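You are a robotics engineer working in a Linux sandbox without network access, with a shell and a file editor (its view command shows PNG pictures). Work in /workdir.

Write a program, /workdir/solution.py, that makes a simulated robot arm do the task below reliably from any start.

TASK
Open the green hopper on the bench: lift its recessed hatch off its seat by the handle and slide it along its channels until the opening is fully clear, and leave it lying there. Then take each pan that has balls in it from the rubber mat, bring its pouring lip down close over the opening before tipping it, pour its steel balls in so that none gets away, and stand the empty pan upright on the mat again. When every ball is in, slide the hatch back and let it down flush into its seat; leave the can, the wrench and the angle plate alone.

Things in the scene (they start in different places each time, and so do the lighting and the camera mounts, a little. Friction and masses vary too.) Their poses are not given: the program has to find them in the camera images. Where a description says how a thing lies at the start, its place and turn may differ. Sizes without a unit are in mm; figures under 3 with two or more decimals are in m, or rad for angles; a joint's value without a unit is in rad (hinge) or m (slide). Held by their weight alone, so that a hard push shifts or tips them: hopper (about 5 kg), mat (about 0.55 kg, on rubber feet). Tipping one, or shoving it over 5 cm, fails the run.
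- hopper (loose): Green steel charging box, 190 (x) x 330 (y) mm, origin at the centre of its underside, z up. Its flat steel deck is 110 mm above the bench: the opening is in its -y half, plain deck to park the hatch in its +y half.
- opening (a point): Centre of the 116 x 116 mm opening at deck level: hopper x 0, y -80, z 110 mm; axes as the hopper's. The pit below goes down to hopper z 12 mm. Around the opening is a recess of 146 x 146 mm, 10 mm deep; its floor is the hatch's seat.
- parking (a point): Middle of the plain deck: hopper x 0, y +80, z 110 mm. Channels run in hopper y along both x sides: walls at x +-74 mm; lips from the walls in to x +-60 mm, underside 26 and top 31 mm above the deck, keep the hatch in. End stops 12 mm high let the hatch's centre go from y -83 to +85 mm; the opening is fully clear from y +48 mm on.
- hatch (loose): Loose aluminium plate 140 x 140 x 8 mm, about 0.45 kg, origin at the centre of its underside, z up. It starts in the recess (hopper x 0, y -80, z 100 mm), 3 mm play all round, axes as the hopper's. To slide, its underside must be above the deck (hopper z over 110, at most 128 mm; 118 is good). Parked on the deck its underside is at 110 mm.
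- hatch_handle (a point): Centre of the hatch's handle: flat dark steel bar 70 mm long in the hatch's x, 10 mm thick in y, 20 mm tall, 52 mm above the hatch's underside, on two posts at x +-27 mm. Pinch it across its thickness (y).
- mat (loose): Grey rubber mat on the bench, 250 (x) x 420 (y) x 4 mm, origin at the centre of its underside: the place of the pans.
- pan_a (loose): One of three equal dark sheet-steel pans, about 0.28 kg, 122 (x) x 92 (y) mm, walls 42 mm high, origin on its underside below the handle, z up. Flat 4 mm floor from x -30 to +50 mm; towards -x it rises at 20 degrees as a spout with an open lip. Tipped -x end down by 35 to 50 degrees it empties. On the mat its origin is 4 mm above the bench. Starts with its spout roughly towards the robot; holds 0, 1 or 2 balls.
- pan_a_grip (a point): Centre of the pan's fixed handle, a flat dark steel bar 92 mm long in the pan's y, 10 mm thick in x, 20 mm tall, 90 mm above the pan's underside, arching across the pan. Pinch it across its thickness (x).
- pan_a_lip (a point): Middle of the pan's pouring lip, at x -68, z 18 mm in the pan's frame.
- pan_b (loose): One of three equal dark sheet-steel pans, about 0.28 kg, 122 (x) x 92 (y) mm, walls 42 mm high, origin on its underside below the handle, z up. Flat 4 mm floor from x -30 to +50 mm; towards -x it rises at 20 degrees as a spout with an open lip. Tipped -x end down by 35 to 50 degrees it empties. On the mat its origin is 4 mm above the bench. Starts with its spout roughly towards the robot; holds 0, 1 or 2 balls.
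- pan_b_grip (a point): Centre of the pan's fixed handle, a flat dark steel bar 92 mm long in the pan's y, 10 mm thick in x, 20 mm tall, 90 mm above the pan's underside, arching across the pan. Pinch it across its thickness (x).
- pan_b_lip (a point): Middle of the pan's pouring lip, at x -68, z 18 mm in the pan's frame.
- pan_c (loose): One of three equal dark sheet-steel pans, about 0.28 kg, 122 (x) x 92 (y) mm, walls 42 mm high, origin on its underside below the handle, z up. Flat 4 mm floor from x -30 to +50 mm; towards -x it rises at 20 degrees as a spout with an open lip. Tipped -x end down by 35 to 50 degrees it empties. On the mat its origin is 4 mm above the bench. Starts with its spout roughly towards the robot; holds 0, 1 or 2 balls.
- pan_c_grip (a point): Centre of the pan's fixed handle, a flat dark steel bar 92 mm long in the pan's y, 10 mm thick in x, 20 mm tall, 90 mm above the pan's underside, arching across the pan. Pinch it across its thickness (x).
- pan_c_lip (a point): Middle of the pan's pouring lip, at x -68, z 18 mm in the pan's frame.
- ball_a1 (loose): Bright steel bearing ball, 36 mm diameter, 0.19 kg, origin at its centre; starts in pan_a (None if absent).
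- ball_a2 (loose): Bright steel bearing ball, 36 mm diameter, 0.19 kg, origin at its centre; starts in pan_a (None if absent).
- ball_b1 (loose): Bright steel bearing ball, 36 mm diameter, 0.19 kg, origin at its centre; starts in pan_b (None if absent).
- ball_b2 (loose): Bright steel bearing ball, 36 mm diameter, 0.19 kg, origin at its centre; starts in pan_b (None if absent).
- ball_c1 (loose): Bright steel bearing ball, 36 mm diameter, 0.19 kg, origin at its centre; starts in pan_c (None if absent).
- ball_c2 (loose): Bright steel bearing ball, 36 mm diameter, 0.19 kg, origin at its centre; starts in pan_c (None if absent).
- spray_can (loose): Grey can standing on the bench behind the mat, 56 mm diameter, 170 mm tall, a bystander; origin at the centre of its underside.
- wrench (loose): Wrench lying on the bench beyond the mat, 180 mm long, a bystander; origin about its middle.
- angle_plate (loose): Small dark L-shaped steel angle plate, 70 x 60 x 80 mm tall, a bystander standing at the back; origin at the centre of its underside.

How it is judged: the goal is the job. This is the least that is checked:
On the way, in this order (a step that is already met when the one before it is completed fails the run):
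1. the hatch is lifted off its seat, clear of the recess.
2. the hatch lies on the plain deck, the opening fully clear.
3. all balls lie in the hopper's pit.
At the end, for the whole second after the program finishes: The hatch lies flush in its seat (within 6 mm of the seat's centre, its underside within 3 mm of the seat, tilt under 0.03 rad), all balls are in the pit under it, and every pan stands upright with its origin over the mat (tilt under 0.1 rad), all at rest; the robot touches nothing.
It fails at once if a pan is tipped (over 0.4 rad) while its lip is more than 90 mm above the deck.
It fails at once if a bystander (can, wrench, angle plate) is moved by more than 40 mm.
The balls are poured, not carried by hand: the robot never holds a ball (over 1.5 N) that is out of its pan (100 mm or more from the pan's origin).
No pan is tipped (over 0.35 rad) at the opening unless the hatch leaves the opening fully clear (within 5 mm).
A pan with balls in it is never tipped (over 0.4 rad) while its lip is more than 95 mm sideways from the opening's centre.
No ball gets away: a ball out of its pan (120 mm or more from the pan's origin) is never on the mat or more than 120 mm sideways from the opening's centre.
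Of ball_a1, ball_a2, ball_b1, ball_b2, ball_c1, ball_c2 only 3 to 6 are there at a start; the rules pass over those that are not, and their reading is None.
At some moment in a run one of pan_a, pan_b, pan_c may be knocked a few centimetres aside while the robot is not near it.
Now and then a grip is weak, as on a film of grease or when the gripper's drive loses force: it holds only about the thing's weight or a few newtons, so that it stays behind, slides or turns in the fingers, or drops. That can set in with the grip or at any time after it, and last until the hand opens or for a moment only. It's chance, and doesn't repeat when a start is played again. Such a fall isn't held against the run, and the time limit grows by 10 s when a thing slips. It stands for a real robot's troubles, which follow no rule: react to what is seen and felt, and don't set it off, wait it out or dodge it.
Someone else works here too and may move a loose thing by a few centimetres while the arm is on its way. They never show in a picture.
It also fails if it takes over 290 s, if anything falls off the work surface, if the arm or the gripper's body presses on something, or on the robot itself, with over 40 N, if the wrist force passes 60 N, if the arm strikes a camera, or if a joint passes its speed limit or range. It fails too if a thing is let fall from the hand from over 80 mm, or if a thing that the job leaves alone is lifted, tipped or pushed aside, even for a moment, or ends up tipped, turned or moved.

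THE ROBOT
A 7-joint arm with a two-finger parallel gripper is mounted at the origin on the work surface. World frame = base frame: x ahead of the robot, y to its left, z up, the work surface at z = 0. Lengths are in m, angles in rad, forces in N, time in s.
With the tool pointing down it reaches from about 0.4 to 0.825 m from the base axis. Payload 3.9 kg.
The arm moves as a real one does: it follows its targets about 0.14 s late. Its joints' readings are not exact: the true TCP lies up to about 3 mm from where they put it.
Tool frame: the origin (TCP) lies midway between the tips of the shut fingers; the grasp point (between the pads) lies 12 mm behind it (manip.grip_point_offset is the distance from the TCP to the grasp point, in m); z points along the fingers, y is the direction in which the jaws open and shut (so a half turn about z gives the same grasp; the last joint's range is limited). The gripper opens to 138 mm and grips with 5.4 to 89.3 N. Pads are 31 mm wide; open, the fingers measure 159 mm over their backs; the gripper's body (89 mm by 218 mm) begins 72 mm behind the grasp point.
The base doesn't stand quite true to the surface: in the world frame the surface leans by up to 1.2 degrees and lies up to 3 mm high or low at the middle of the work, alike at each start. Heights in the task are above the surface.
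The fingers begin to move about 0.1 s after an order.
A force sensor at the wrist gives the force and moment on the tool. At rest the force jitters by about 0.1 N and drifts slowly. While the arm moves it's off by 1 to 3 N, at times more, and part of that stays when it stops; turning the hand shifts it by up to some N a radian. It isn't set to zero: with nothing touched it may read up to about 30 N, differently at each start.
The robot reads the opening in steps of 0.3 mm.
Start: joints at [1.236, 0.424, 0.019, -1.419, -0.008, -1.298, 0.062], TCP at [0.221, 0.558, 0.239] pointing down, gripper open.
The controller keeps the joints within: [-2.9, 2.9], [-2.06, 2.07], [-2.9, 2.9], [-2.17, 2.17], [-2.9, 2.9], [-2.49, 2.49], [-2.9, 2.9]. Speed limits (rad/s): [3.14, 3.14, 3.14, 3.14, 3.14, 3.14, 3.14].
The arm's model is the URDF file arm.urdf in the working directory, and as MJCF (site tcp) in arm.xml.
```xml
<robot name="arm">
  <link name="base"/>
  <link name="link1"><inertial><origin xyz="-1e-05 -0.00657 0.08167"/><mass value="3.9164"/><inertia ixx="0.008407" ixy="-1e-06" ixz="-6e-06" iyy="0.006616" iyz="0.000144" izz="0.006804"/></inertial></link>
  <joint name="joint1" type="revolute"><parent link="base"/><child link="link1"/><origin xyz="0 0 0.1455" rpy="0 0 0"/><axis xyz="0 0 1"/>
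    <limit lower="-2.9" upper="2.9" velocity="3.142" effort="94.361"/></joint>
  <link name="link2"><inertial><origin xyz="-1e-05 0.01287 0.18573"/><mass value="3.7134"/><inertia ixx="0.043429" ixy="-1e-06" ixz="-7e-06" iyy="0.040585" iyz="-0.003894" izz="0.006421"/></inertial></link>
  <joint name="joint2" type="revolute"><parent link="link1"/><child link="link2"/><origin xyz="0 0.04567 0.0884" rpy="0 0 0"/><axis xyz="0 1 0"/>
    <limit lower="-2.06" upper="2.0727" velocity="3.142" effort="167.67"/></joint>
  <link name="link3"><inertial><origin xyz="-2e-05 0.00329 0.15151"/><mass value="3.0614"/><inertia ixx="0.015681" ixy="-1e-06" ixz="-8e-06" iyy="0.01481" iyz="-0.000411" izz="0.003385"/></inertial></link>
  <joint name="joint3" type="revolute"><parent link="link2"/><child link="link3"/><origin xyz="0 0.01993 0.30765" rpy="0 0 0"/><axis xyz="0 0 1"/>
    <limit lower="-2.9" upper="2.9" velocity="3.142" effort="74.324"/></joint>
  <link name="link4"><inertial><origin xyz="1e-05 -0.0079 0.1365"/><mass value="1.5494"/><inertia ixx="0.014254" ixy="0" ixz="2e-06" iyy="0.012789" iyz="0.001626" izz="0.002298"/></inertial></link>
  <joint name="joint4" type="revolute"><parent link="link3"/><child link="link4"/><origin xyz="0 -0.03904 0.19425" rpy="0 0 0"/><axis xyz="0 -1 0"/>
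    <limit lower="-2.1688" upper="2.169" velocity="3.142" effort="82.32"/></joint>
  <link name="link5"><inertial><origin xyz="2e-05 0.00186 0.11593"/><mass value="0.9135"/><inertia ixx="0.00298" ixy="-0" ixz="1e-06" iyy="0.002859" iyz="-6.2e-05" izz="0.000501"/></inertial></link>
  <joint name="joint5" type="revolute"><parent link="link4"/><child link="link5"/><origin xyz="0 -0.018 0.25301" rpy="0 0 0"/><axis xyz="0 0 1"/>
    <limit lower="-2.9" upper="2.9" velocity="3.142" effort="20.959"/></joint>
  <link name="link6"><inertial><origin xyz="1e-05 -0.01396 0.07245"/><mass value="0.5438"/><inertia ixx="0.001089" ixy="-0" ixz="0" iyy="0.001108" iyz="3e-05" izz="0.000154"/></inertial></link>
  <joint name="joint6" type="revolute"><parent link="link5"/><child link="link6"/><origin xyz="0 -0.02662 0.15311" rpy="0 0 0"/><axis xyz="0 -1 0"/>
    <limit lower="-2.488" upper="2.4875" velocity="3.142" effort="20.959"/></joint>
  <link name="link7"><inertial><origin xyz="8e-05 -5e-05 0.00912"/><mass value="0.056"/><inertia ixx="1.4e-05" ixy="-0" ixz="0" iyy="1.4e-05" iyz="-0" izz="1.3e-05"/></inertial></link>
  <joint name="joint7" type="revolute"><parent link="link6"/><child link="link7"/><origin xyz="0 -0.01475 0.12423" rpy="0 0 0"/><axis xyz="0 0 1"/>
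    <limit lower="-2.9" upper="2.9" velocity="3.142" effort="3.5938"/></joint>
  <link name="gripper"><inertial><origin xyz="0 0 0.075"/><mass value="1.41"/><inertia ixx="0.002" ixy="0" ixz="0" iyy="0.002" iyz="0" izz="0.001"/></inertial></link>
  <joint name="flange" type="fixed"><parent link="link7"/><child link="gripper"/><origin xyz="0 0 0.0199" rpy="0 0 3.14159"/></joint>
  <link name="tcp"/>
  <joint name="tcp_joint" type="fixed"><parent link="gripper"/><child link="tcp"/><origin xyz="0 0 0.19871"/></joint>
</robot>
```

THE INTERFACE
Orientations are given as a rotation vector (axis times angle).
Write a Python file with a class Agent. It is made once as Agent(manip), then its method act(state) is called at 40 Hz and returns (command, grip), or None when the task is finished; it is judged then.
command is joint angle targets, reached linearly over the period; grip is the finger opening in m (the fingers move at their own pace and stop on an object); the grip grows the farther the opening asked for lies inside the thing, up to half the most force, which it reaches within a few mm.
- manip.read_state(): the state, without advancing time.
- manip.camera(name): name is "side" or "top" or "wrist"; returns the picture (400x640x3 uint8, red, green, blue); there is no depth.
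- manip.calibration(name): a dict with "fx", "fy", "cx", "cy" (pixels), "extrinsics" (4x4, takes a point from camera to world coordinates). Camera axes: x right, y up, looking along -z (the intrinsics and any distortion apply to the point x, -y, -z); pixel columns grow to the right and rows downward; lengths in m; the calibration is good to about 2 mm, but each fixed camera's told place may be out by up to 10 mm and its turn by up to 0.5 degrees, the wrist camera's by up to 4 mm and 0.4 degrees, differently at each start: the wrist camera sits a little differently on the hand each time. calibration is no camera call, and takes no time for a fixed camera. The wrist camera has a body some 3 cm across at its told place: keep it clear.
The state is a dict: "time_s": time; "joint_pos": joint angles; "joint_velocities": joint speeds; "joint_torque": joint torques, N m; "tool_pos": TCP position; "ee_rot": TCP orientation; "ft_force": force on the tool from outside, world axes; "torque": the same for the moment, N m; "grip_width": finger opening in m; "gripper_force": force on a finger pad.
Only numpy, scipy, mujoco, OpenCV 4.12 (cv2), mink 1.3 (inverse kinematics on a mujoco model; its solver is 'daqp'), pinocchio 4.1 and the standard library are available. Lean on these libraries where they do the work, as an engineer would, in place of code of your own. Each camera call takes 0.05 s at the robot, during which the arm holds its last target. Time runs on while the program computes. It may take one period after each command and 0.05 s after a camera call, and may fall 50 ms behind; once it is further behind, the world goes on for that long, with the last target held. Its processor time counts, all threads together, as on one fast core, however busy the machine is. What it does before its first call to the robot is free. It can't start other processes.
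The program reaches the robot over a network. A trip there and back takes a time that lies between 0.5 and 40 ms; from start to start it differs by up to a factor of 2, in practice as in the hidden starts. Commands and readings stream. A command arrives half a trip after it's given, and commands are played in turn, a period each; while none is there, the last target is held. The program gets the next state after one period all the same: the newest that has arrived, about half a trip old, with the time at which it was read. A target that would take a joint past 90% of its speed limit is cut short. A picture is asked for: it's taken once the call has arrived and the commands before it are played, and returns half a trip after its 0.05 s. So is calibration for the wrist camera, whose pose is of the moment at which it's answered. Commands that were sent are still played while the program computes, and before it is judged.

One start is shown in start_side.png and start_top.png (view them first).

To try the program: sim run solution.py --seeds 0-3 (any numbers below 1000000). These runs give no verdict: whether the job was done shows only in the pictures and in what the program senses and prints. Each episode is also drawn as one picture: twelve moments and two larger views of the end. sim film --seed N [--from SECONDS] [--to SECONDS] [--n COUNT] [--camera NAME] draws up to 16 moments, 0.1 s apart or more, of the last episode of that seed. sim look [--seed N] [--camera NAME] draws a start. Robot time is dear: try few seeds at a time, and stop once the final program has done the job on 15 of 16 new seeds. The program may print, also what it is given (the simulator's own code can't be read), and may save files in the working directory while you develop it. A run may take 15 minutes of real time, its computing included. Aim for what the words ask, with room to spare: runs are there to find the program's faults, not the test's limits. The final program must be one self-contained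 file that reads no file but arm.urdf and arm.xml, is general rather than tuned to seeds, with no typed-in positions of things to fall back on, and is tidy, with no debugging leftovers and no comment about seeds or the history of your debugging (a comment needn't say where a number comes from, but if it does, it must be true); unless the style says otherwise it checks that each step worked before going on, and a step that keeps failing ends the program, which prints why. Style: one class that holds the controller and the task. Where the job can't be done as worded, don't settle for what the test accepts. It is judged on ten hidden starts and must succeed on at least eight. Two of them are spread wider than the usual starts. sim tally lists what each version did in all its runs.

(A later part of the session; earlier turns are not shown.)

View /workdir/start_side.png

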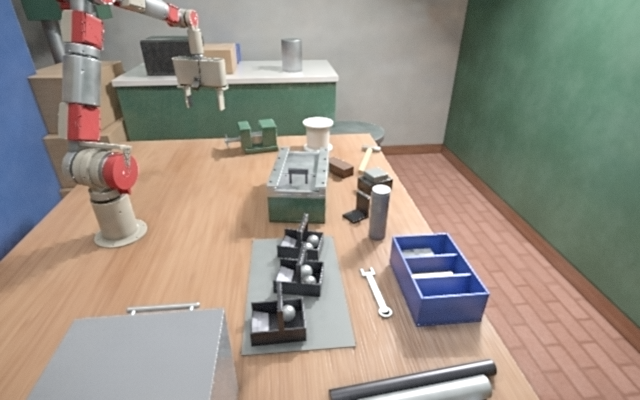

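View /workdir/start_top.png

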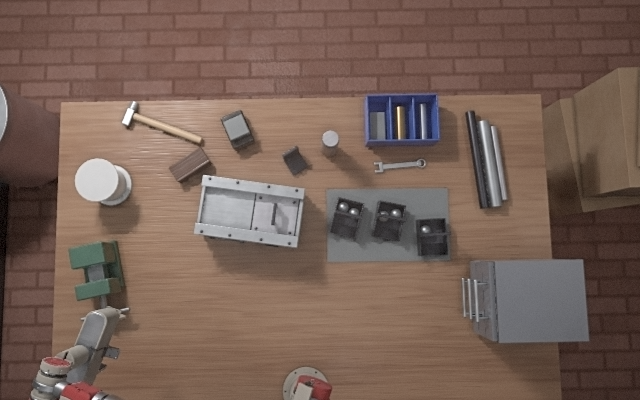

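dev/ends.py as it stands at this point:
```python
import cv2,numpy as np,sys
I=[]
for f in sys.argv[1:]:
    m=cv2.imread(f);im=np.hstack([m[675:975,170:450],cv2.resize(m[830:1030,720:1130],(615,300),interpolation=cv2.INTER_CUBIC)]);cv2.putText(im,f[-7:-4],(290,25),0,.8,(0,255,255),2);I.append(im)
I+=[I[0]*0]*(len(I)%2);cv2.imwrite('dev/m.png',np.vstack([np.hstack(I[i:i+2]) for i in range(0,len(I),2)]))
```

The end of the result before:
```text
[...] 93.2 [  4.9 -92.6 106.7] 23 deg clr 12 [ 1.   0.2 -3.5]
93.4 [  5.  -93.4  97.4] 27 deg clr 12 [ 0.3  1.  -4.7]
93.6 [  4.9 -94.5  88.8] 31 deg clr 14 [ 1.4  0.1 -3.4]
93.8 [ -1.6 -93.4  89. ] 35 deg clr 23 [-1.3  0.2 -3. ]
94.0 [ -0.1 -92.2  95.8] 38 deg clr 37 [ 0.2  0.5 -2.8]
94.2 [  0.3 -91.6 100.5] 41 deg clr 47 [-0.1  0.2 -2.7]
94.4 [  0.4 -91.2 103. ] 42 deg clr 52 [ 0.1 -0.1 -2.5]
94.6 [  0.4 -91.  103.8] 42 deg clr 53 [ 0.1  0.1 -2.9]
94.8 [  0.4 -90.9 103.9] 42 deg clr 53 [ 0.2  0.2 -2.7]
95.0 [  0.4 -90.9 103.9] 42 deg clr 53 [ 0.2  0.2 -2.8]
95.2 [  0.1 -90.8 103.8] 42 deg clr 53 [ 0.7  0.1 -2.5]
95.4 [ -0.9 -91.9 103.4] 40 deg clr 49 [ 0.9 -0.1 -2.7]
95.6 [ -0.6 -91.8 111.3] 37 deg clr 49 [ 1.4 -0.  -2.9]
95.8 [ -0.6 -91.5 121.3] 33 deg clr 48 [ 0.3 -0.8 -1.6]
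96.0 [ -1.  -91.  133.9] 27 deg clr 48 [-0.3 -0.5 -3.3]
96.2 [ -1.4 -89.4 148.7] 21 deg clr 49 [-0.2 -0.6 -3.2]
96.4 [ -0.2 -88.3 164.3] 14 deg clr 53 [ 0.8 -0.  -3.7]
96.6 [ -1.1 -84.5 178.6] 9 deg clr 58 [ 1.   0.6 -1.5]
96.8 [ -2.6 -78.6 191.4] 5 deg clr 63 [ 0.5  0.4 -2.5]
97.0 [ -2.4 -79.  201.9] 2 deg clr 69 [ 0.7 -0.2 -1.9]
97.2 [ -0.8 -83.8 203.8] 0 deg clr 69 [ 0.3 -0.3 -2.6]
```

```bash
cd /workdir; sim tally | tail -3; cp $(sim film --seed 210 --from 47.6 --to 49.8 --n 12 --camera wrist | awk '{print $2}') dev/m.png; awk 'length>116' solution.py
```

View /workdir/dev/m.png

```text
version 11, solution.py: 16 runs, on seeds 200-215; peak wrist force 26 N, highest fall 100 mm, largest shift of a thing to be left alone 0 mm
version 12, logged.py: 1 runs, on seeds 210; peak wrist force 9 N, highest fall 52 mm, largest shift of a thing to be left alone 0 mm
The program as it stands hasn't run.
```

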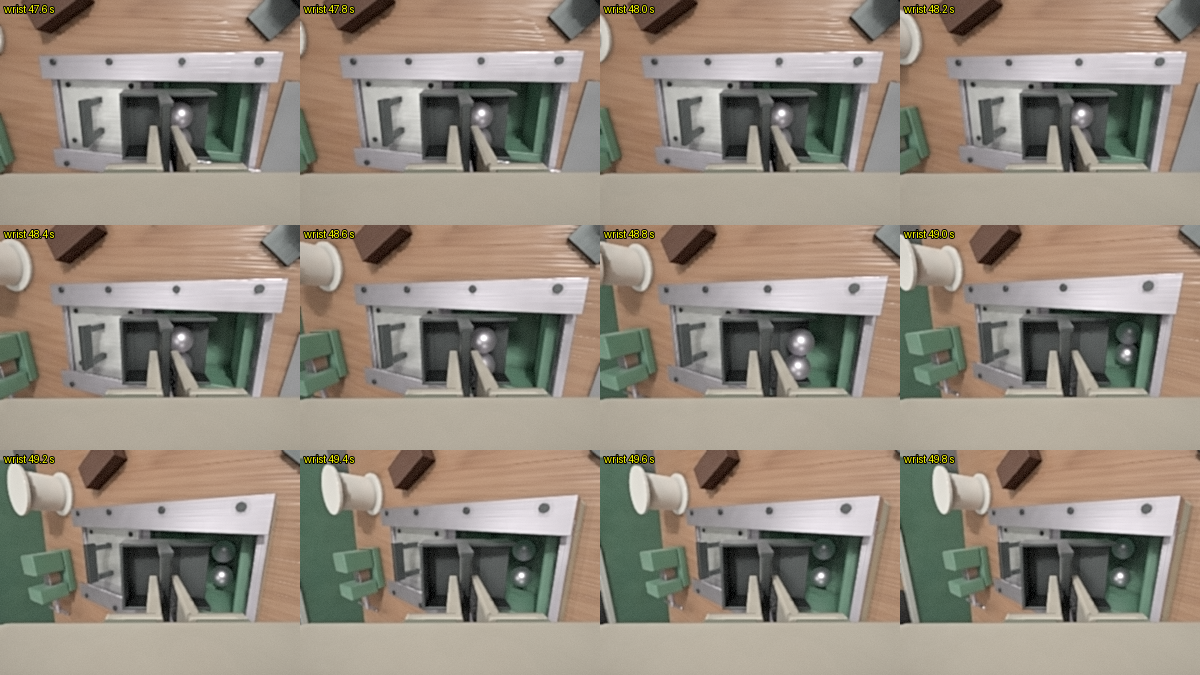

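```bash
cd /workdir; (cat solution.py dev/tail.py; cat <<'E'
L=Agent
class Agent(L):
    n=0
    def glance_at_mat(s,p):
        s.n+=1
        if s.n>1: super().glance_at_mat(p)
    def empty_pan(s,p):
        yield from super().empty_pan(p); raise RuntimeError('end of test')
E
) > logged.py; sim run logged.py --seeds 210; sim tally | tail -2
```

```text
seed 210: ran (77.02 s, 2.83 s of it while the program computed)
  peaks (forces smoothed over 0.04 s; joint_speed as a share of its limit): {'wrist_N': 22.85, 'joint_speed': 0.6}; upsets: ['pan_b knocked at 43.7 s']
  printed:
    LOG ec45
      28.9 s  the hatch is parked
      53.5 s  pan 1 poured: 6.4 N before, 2.3 N after
      57.7 s  something is in the way of pan 1
      75.3 s  pan 1 stands empty on the mat
      75.3 s  giving up: end of test
seed 210 drawn, picture: /workdir/pics/film_41_210.png
1 run
version 13, logged.py: 1 runs, on seeds 210; peak wrist force 23 N, highest fall 54 mm, largest shift of a thing to be left alone 0 mm
The program as it stands hasn't run.
```

```bash
cd /workdir; mv logged.py dev/; sim run solution.py --seeds 300-307 | tee dev/o | grep -v -e drawn -e "stands empty";  python3 dev/ends.py $(awk '/drawn/{print $NF}' dev/o); sim tally | tail -1
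```

View /workdir/dev/m.png

```text
seed 300: ran (137.51 s, 5.92 s of it while the program computed)
  peaks (forces smoothed over 0.04 s; joint_speed as a share of its limit): {'wrist_N': 9.4, 'joint_speed': 0.59}
  printed:
      28.9 s  the hatch is parked
      59.2 s  pan 2 poured: 7.1 N before, 3.3 N after
      98.1 s  pan 3 poured: 5.4 N before, 3.5 N after
     133.1 s  the hatch is flush in its seat
     135.5 s  done
seed 301: ran (171.78 s, 7.31 s of it while the program computed)
  peaks (forces smoothed over 0.04 s; joint_speed as a share of its limit): {'wrist_N': 9.01, 'joint_speed': 0.62}
  printed:
      29.7 s  the hatch is parked
      55.0 s  pan 1 poured: 5.4 N before, 3.5 N after
      93.5 s  pan 2 poured: 4.8 N before, 2.8 N after
     132.2 s  pan 3 poured: 4.5 N before, 2.7 N after
     167.2 s  the hatch is flush in its seat
     169.6 s  done
seed 302: ran (173.86 s, 7.48 s of it while the program computed)
  peaks (forces smoothed over 0.04 s; joint_speed as a share of its limit): {'wrist_N': 9.65, 'joint_speed': 0.59}
  printed:
      28.0 s  the hatch is parked
      53.2 s  pan 1 poured: 7.3 N before, 3.4 N after
      91.2 s  pan 2 poured: 7.2 N before, 3.6 N after
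     113.2 s  the grip is not firm
     132.7 s  pan 3 poured: 7.0 N before, 3.1 N after
     169.3 s  the hatch is flush in its seat
     171.6 s  done
seed 303: ran (138.02 s, 6.22 s of it while the program computed)
  peaks (forces smoothed over 0.04 s; joint_speed as a share of its limit): {'wrist_N': 8.95, 'joint_speed': 0.58}; upsets: ['pan_c knocked at 56.9 s']
  printed:
      16.4 s  the grip is not firm
      30.5 s  the hatch is parked
      59.3 s  pan 2 poured: 6.7 N before, 3.2 N after
      97.5 s  pan 3 poured: 6.4 N before, 2.8 N after
     133.5 s  the hatch is flush in its seat
     135.9 s  done
seed 304: ran (136.52 s, 6.03 s of it while the program computed)
  peaks (forces smoothed over 0.04 s; joint_speed as a share of its limit): {'wrist_N': 8.63, 'joint_speed': 0.61}
  printed:
      28.1 s  the hatch is parked
      53.6 s  pan 1 poured: 6.4 N before, 2.9 N after
      93.8 s  pan 2 poured: 4.4 N before, 2.6 N after
     132.0 s  the hatch is flush in its seat
     134.4 s  done
seed 305: ran (169.68 s, 7.08 s of it while the program computed)
  peaks (forces smoothed over 0.04 s; joint_speed as a share of its limit): {'wrist_N': 9.75, 'joint_speed': 0.6}; upsets: ['pan_a knocked at 18.7 s']
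  printed:
      28.0 s  the hatch is parked
      53.6 s  pan 1 poured: 7.5 N before, 3.6 N after
      92.8 s  pan 2 poured: 6.3 N before, 2.8 N after
     130.9 s  pan 3 poured: 7.3 N before, 3.7 N after
     165.3 s  the hatch is flush in its seat
     167.5 s  done
seed 306: ran (172.0 s, 7.08 s of it while the program computed)
  peaks (forces smoothed over 0.04 s; joint_speed as a share of its limit): {'wrist_N': 11.05, 'joint_speed': 0.63}
  printed:
      28.2 s  the hatch is parked
      54.1 s  pan 1 poured: 7.0 N before, 3.3 N after
      93.2 s  pan 2 poured: 6.7 N before, 2.8 N after
     132.5 s  pan 3 poured: 6.2 N before, 2.5 N after
     167.6 s  the hatch is flush in its seat
     169.9 s  done
seed 307: ran (170.89 s, 7.12 s of it while the program computed)
  peaks (forces smoothed over 0.04 s; joint_speed as a share of its limit): {'wrist_N': 9.89, 'joint_speed': 0.61}
  printed:
      29.1 s  the hatch is parked
      54.9 s  pan 1 poured: 7.2 N before, 3.5 N after
      92.9 s  pan 2 poured: 5.9 N before, 2.3 N after
     131.9 s  pan 3 poured: 6.7 N before, 2.9 N after
     166.4 s  the hatch is flush in its seat
     168.7 s  done
8 run
version 14, solution.py as it stands: 8 runs, on seeds 300-307; peak wrist force 11 N, highest fall 59 mm, largest shift of a thing to be left alone 0 mm
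```

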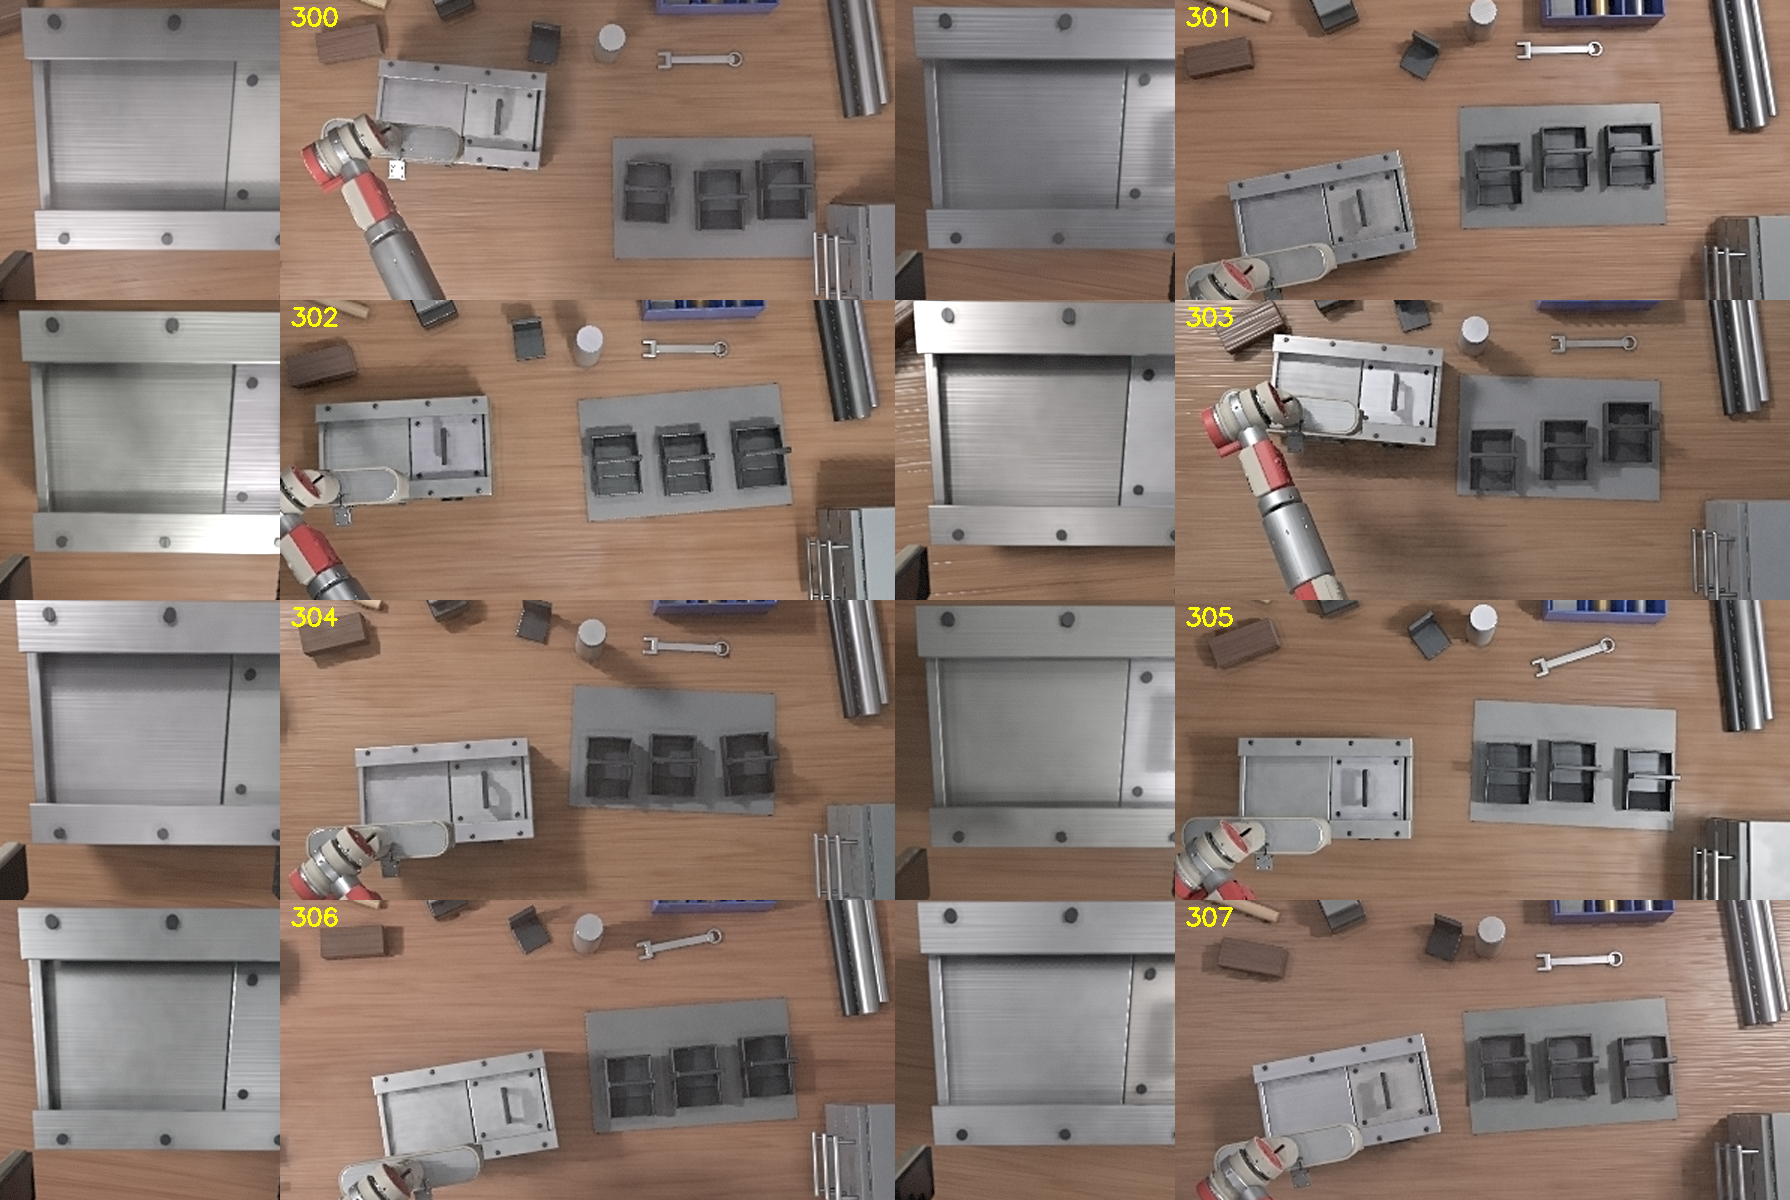

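```bash
cd /workdir; sim run solution.py --seeds 308-315 | tee dev/o | grep -v -e drawn -e "stands empty";  python3 dev/ends.py $(awk '/drawn/{print $NF}' dev/o); sim tally | tail -1
```

View /workdir/dev/m.png

```text
seed 308: ran (169.93 s, 7.11 s of it while the program computed)
  peaks (forces smoothed over 0.04 s; joint_speed as a share of its limit): {'wrist_N': 9.47, 'joint_speed': 0.58}; upsets: ['pan_b knocked at 50.6 s']
  printed:
      28.5 s  the hatch is parked
      53.8 s  pan 1 poured: 5.9 N before, 2.3 N after
      91.8 s  pan 2 poured: 5.4 N before, 3.3 N after
     130.4 s  pan 3 poured: 5.4 N before, 3.6 N after
     165.5 s  the hatch is flush in its seat
     167.8 s  done
seed 309: ran (171.97 s, 7.88 s of it while the program computed)
  peaks (forces smoothed over 0.04 s; joint_speed as a share of its limit): {'wrist_N': 9.56, 'joint_speed': 0.59}; upsets: ['pan_a knocked at 40.7 s']
  printed:
      30.4 s  the hatch is parked
      54.8 s  pan 1 poured: 6.6 N before, 2.8 N after
      92.3 s  pan 2 poured: 7.2 N before, 3.1 N after
     133.4 s  pan 3 poured: 5.3 N before, 3.5 N after
     167.4 s  the hatch is flush in its seat
     169.8 s  done
seed 310: ran (172.79 s, 7.54 s of it while the program computed)
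  peaks (forces smoothed over 0.04 s; joint_speed as a share of its limit): {'wrist_N': 12.51, 'joint_speed': 0.58}
  printed:
      28.4 s  the hatch is parked
      54.0 s  pan 1 poured: 6.5 N before, 2.7 N after
      92.3 s  pan 2 poured: 7.2 N before, 3.2 N after
     131.9 s  pan 3 poured: 6.7 N before, 2.8 N after
     168.2 s  the hatch is flush in its seat
     170.6 s  done
seed 311: ran (174.56 s, 7.35 s of it while the program computed)
  peaks (forces smoothed over 0.04 s; joint_speed as a share of its limit): {'wrist_N': 9.56, 'joint_speed': 0.58}; upsets: ['pan_b knocked at 36.2 s']
  printed:
      28.1 s  the hatch is parked
      55.5 s  pan 1 poured: 4.5 N before, 2.6 N after
      94.7 s  pan 2 poured: 7.2 N before, 3.4 N after
     134.1 s  pan 3 poured: 4.7 N before, 2.9 N after
     170.0 s  the hatch is flush in its seat
     172.4 s  done
seed 312: ran (172.57 s, 7.46 s of it while the program computed)
  peaks (forces smoothed over 0.04 s; joint_speed as a share of its limit): {'wrist_N': 8.74, 'joint_speed': 0.58}; upsets: ['pan_a knocked at 21.4 s']
  printed:
      29.8 s  the hatch is parked
      54.4 s  pan 1 poured: 6.0 N before, 2.3 N after
      93.0 s  pan 2 poured: 6.0 N before, 2.4 N after
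     131.0 s  pan 3 poured: 5.4 N before, 3.4 N after
     167.9 s  the hatch is flush in its seat
     170.3 s  done
seed 313: ran (168.48 s, 7.58 s of it while the program computed)
  peaks (forces smoothed over 0.04 s; joint_speed as a share of its limit): {'wrist_N': 9.5, 'joint_speed': 0.59}; upsets: ['pan_c knocked at 54.5 s']
  printed:
      28.7 s  the hatch is parked
      53.5 s  pan 1 poured: 7.3 N before, 3.5 N after
      92.3 s  pan 2 poured: 7.1 N before, 3.4 N after
     129.8 s  pan 3 poured: 6.3 N before, 2.4 N after
     164.1 s  the hatch is flush in its seat
     166.2 s  done
seed 314: ran (174.12 s, 7.33 s of it while the program computed)
  peaks (forces smoothed over 0.04 s; joint_speed as a share of its limit): {'wrist_N': 12.13, 'joint_speed': 0.58}; upsets: ['pan_b knocked at 40.4 s']
  printed:
      27.7 s  the hatch is parked
      54.4 s  pan 1 poured: 4.8 N before, 2.9 N after
      94.0 s  pan 2 poured: 4.8 N before, 3.1 N after
     133.5 s  pan 3 poured: 6.2 N before, 2.4 N after
     169.4 s  the hatch is flush in its seat
     171.9 s  done
seed 315: ran (171.67 s, 7.13 s of it while the program computed)
  peaks (forces smoothed over 0.04 s; joint_speed as a share of its limit): {'wrist_N': 9.63, 'joint_speed': 0.59}; upsets: ['pan_b knocked at 60.0 s']
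  printed:
      29.0 s  the hatch is parked
      55.1 s  pan 1 poured: 7.3 N before, 3.6 N after
      93.1 s  pan 2 poured: 6.7 N before, 3.0 N after
     131.6 s  pan 3 poured: 6.1 N before, 2.4 N after
     167.1 s  the hatch is flush in its seat
     169.5 s  done
8 run
version 14, solution.py as it stands: 16 runs, on seeds 300-315; peak wrist force 12 N, highest fall 60 mm, largest shift of a thing to be left alone 0 mm
```

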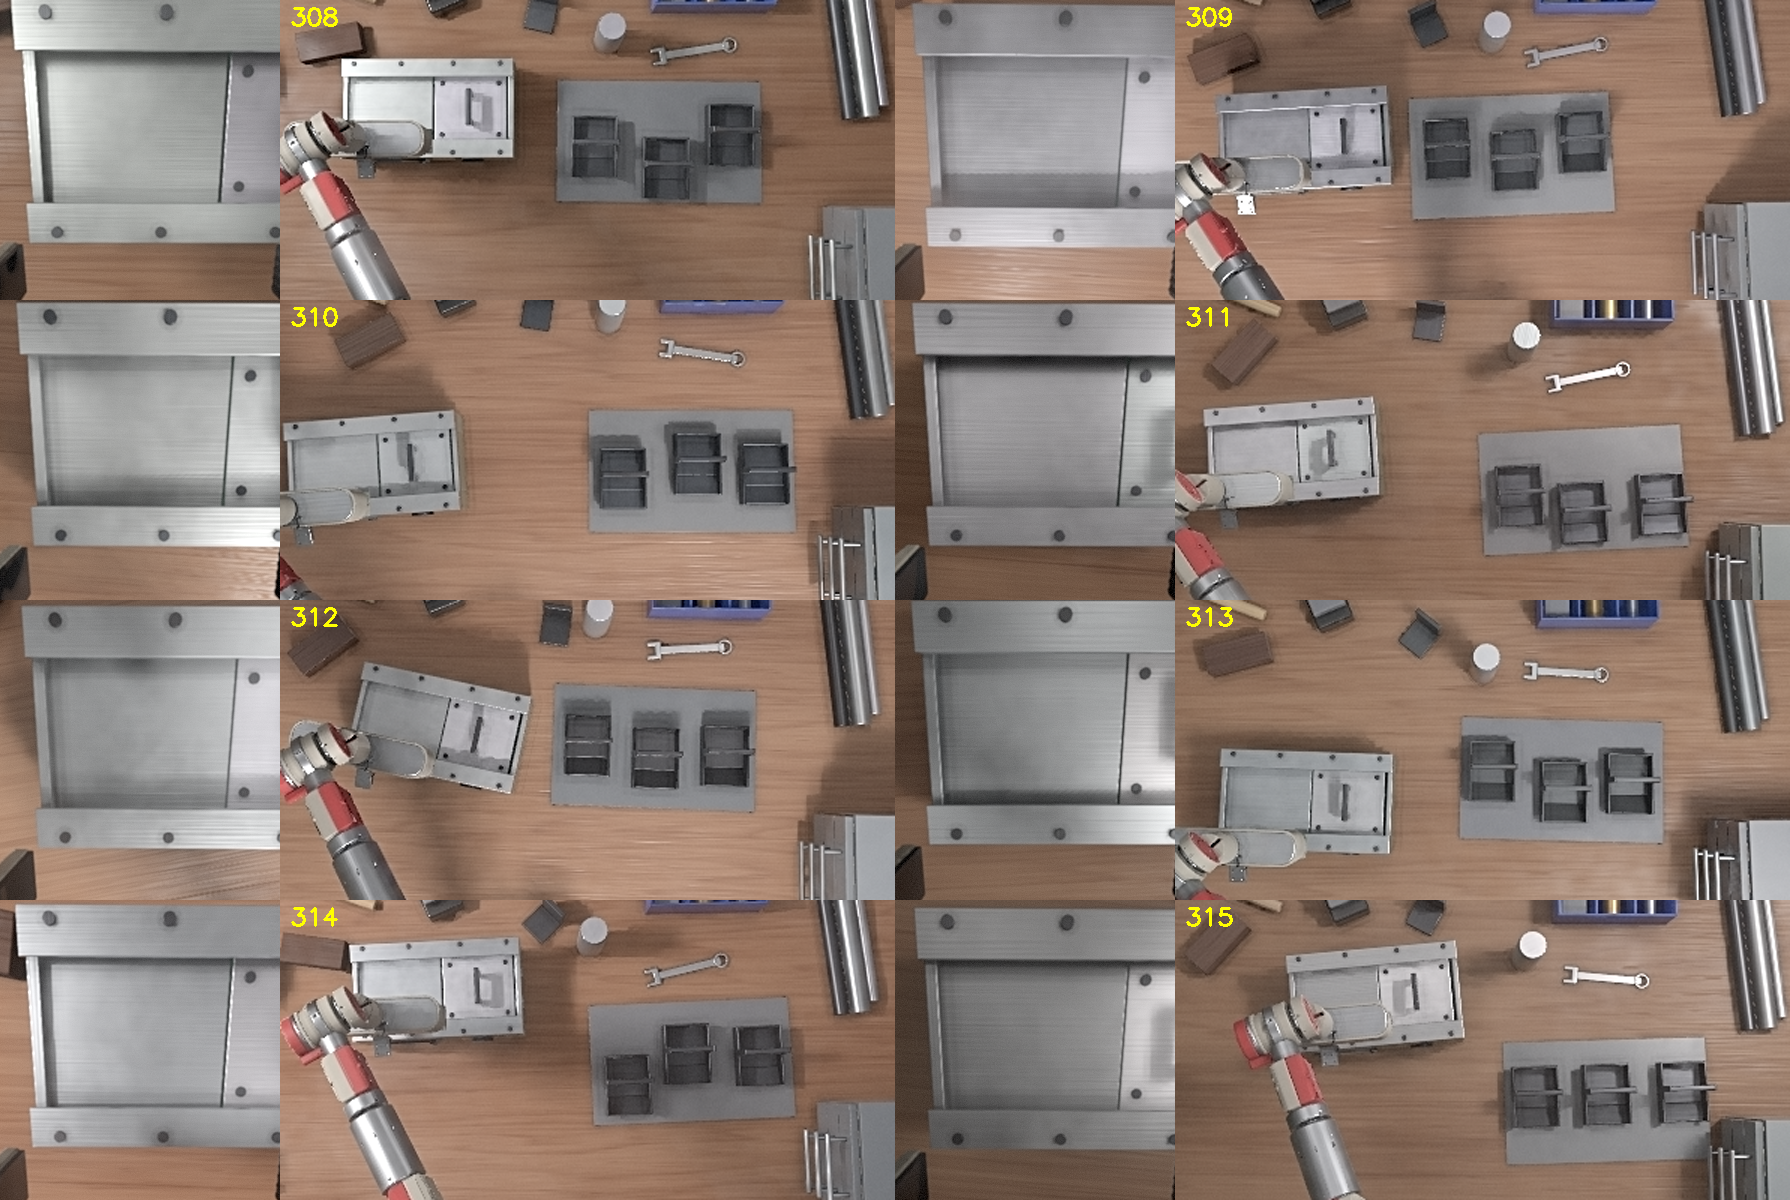

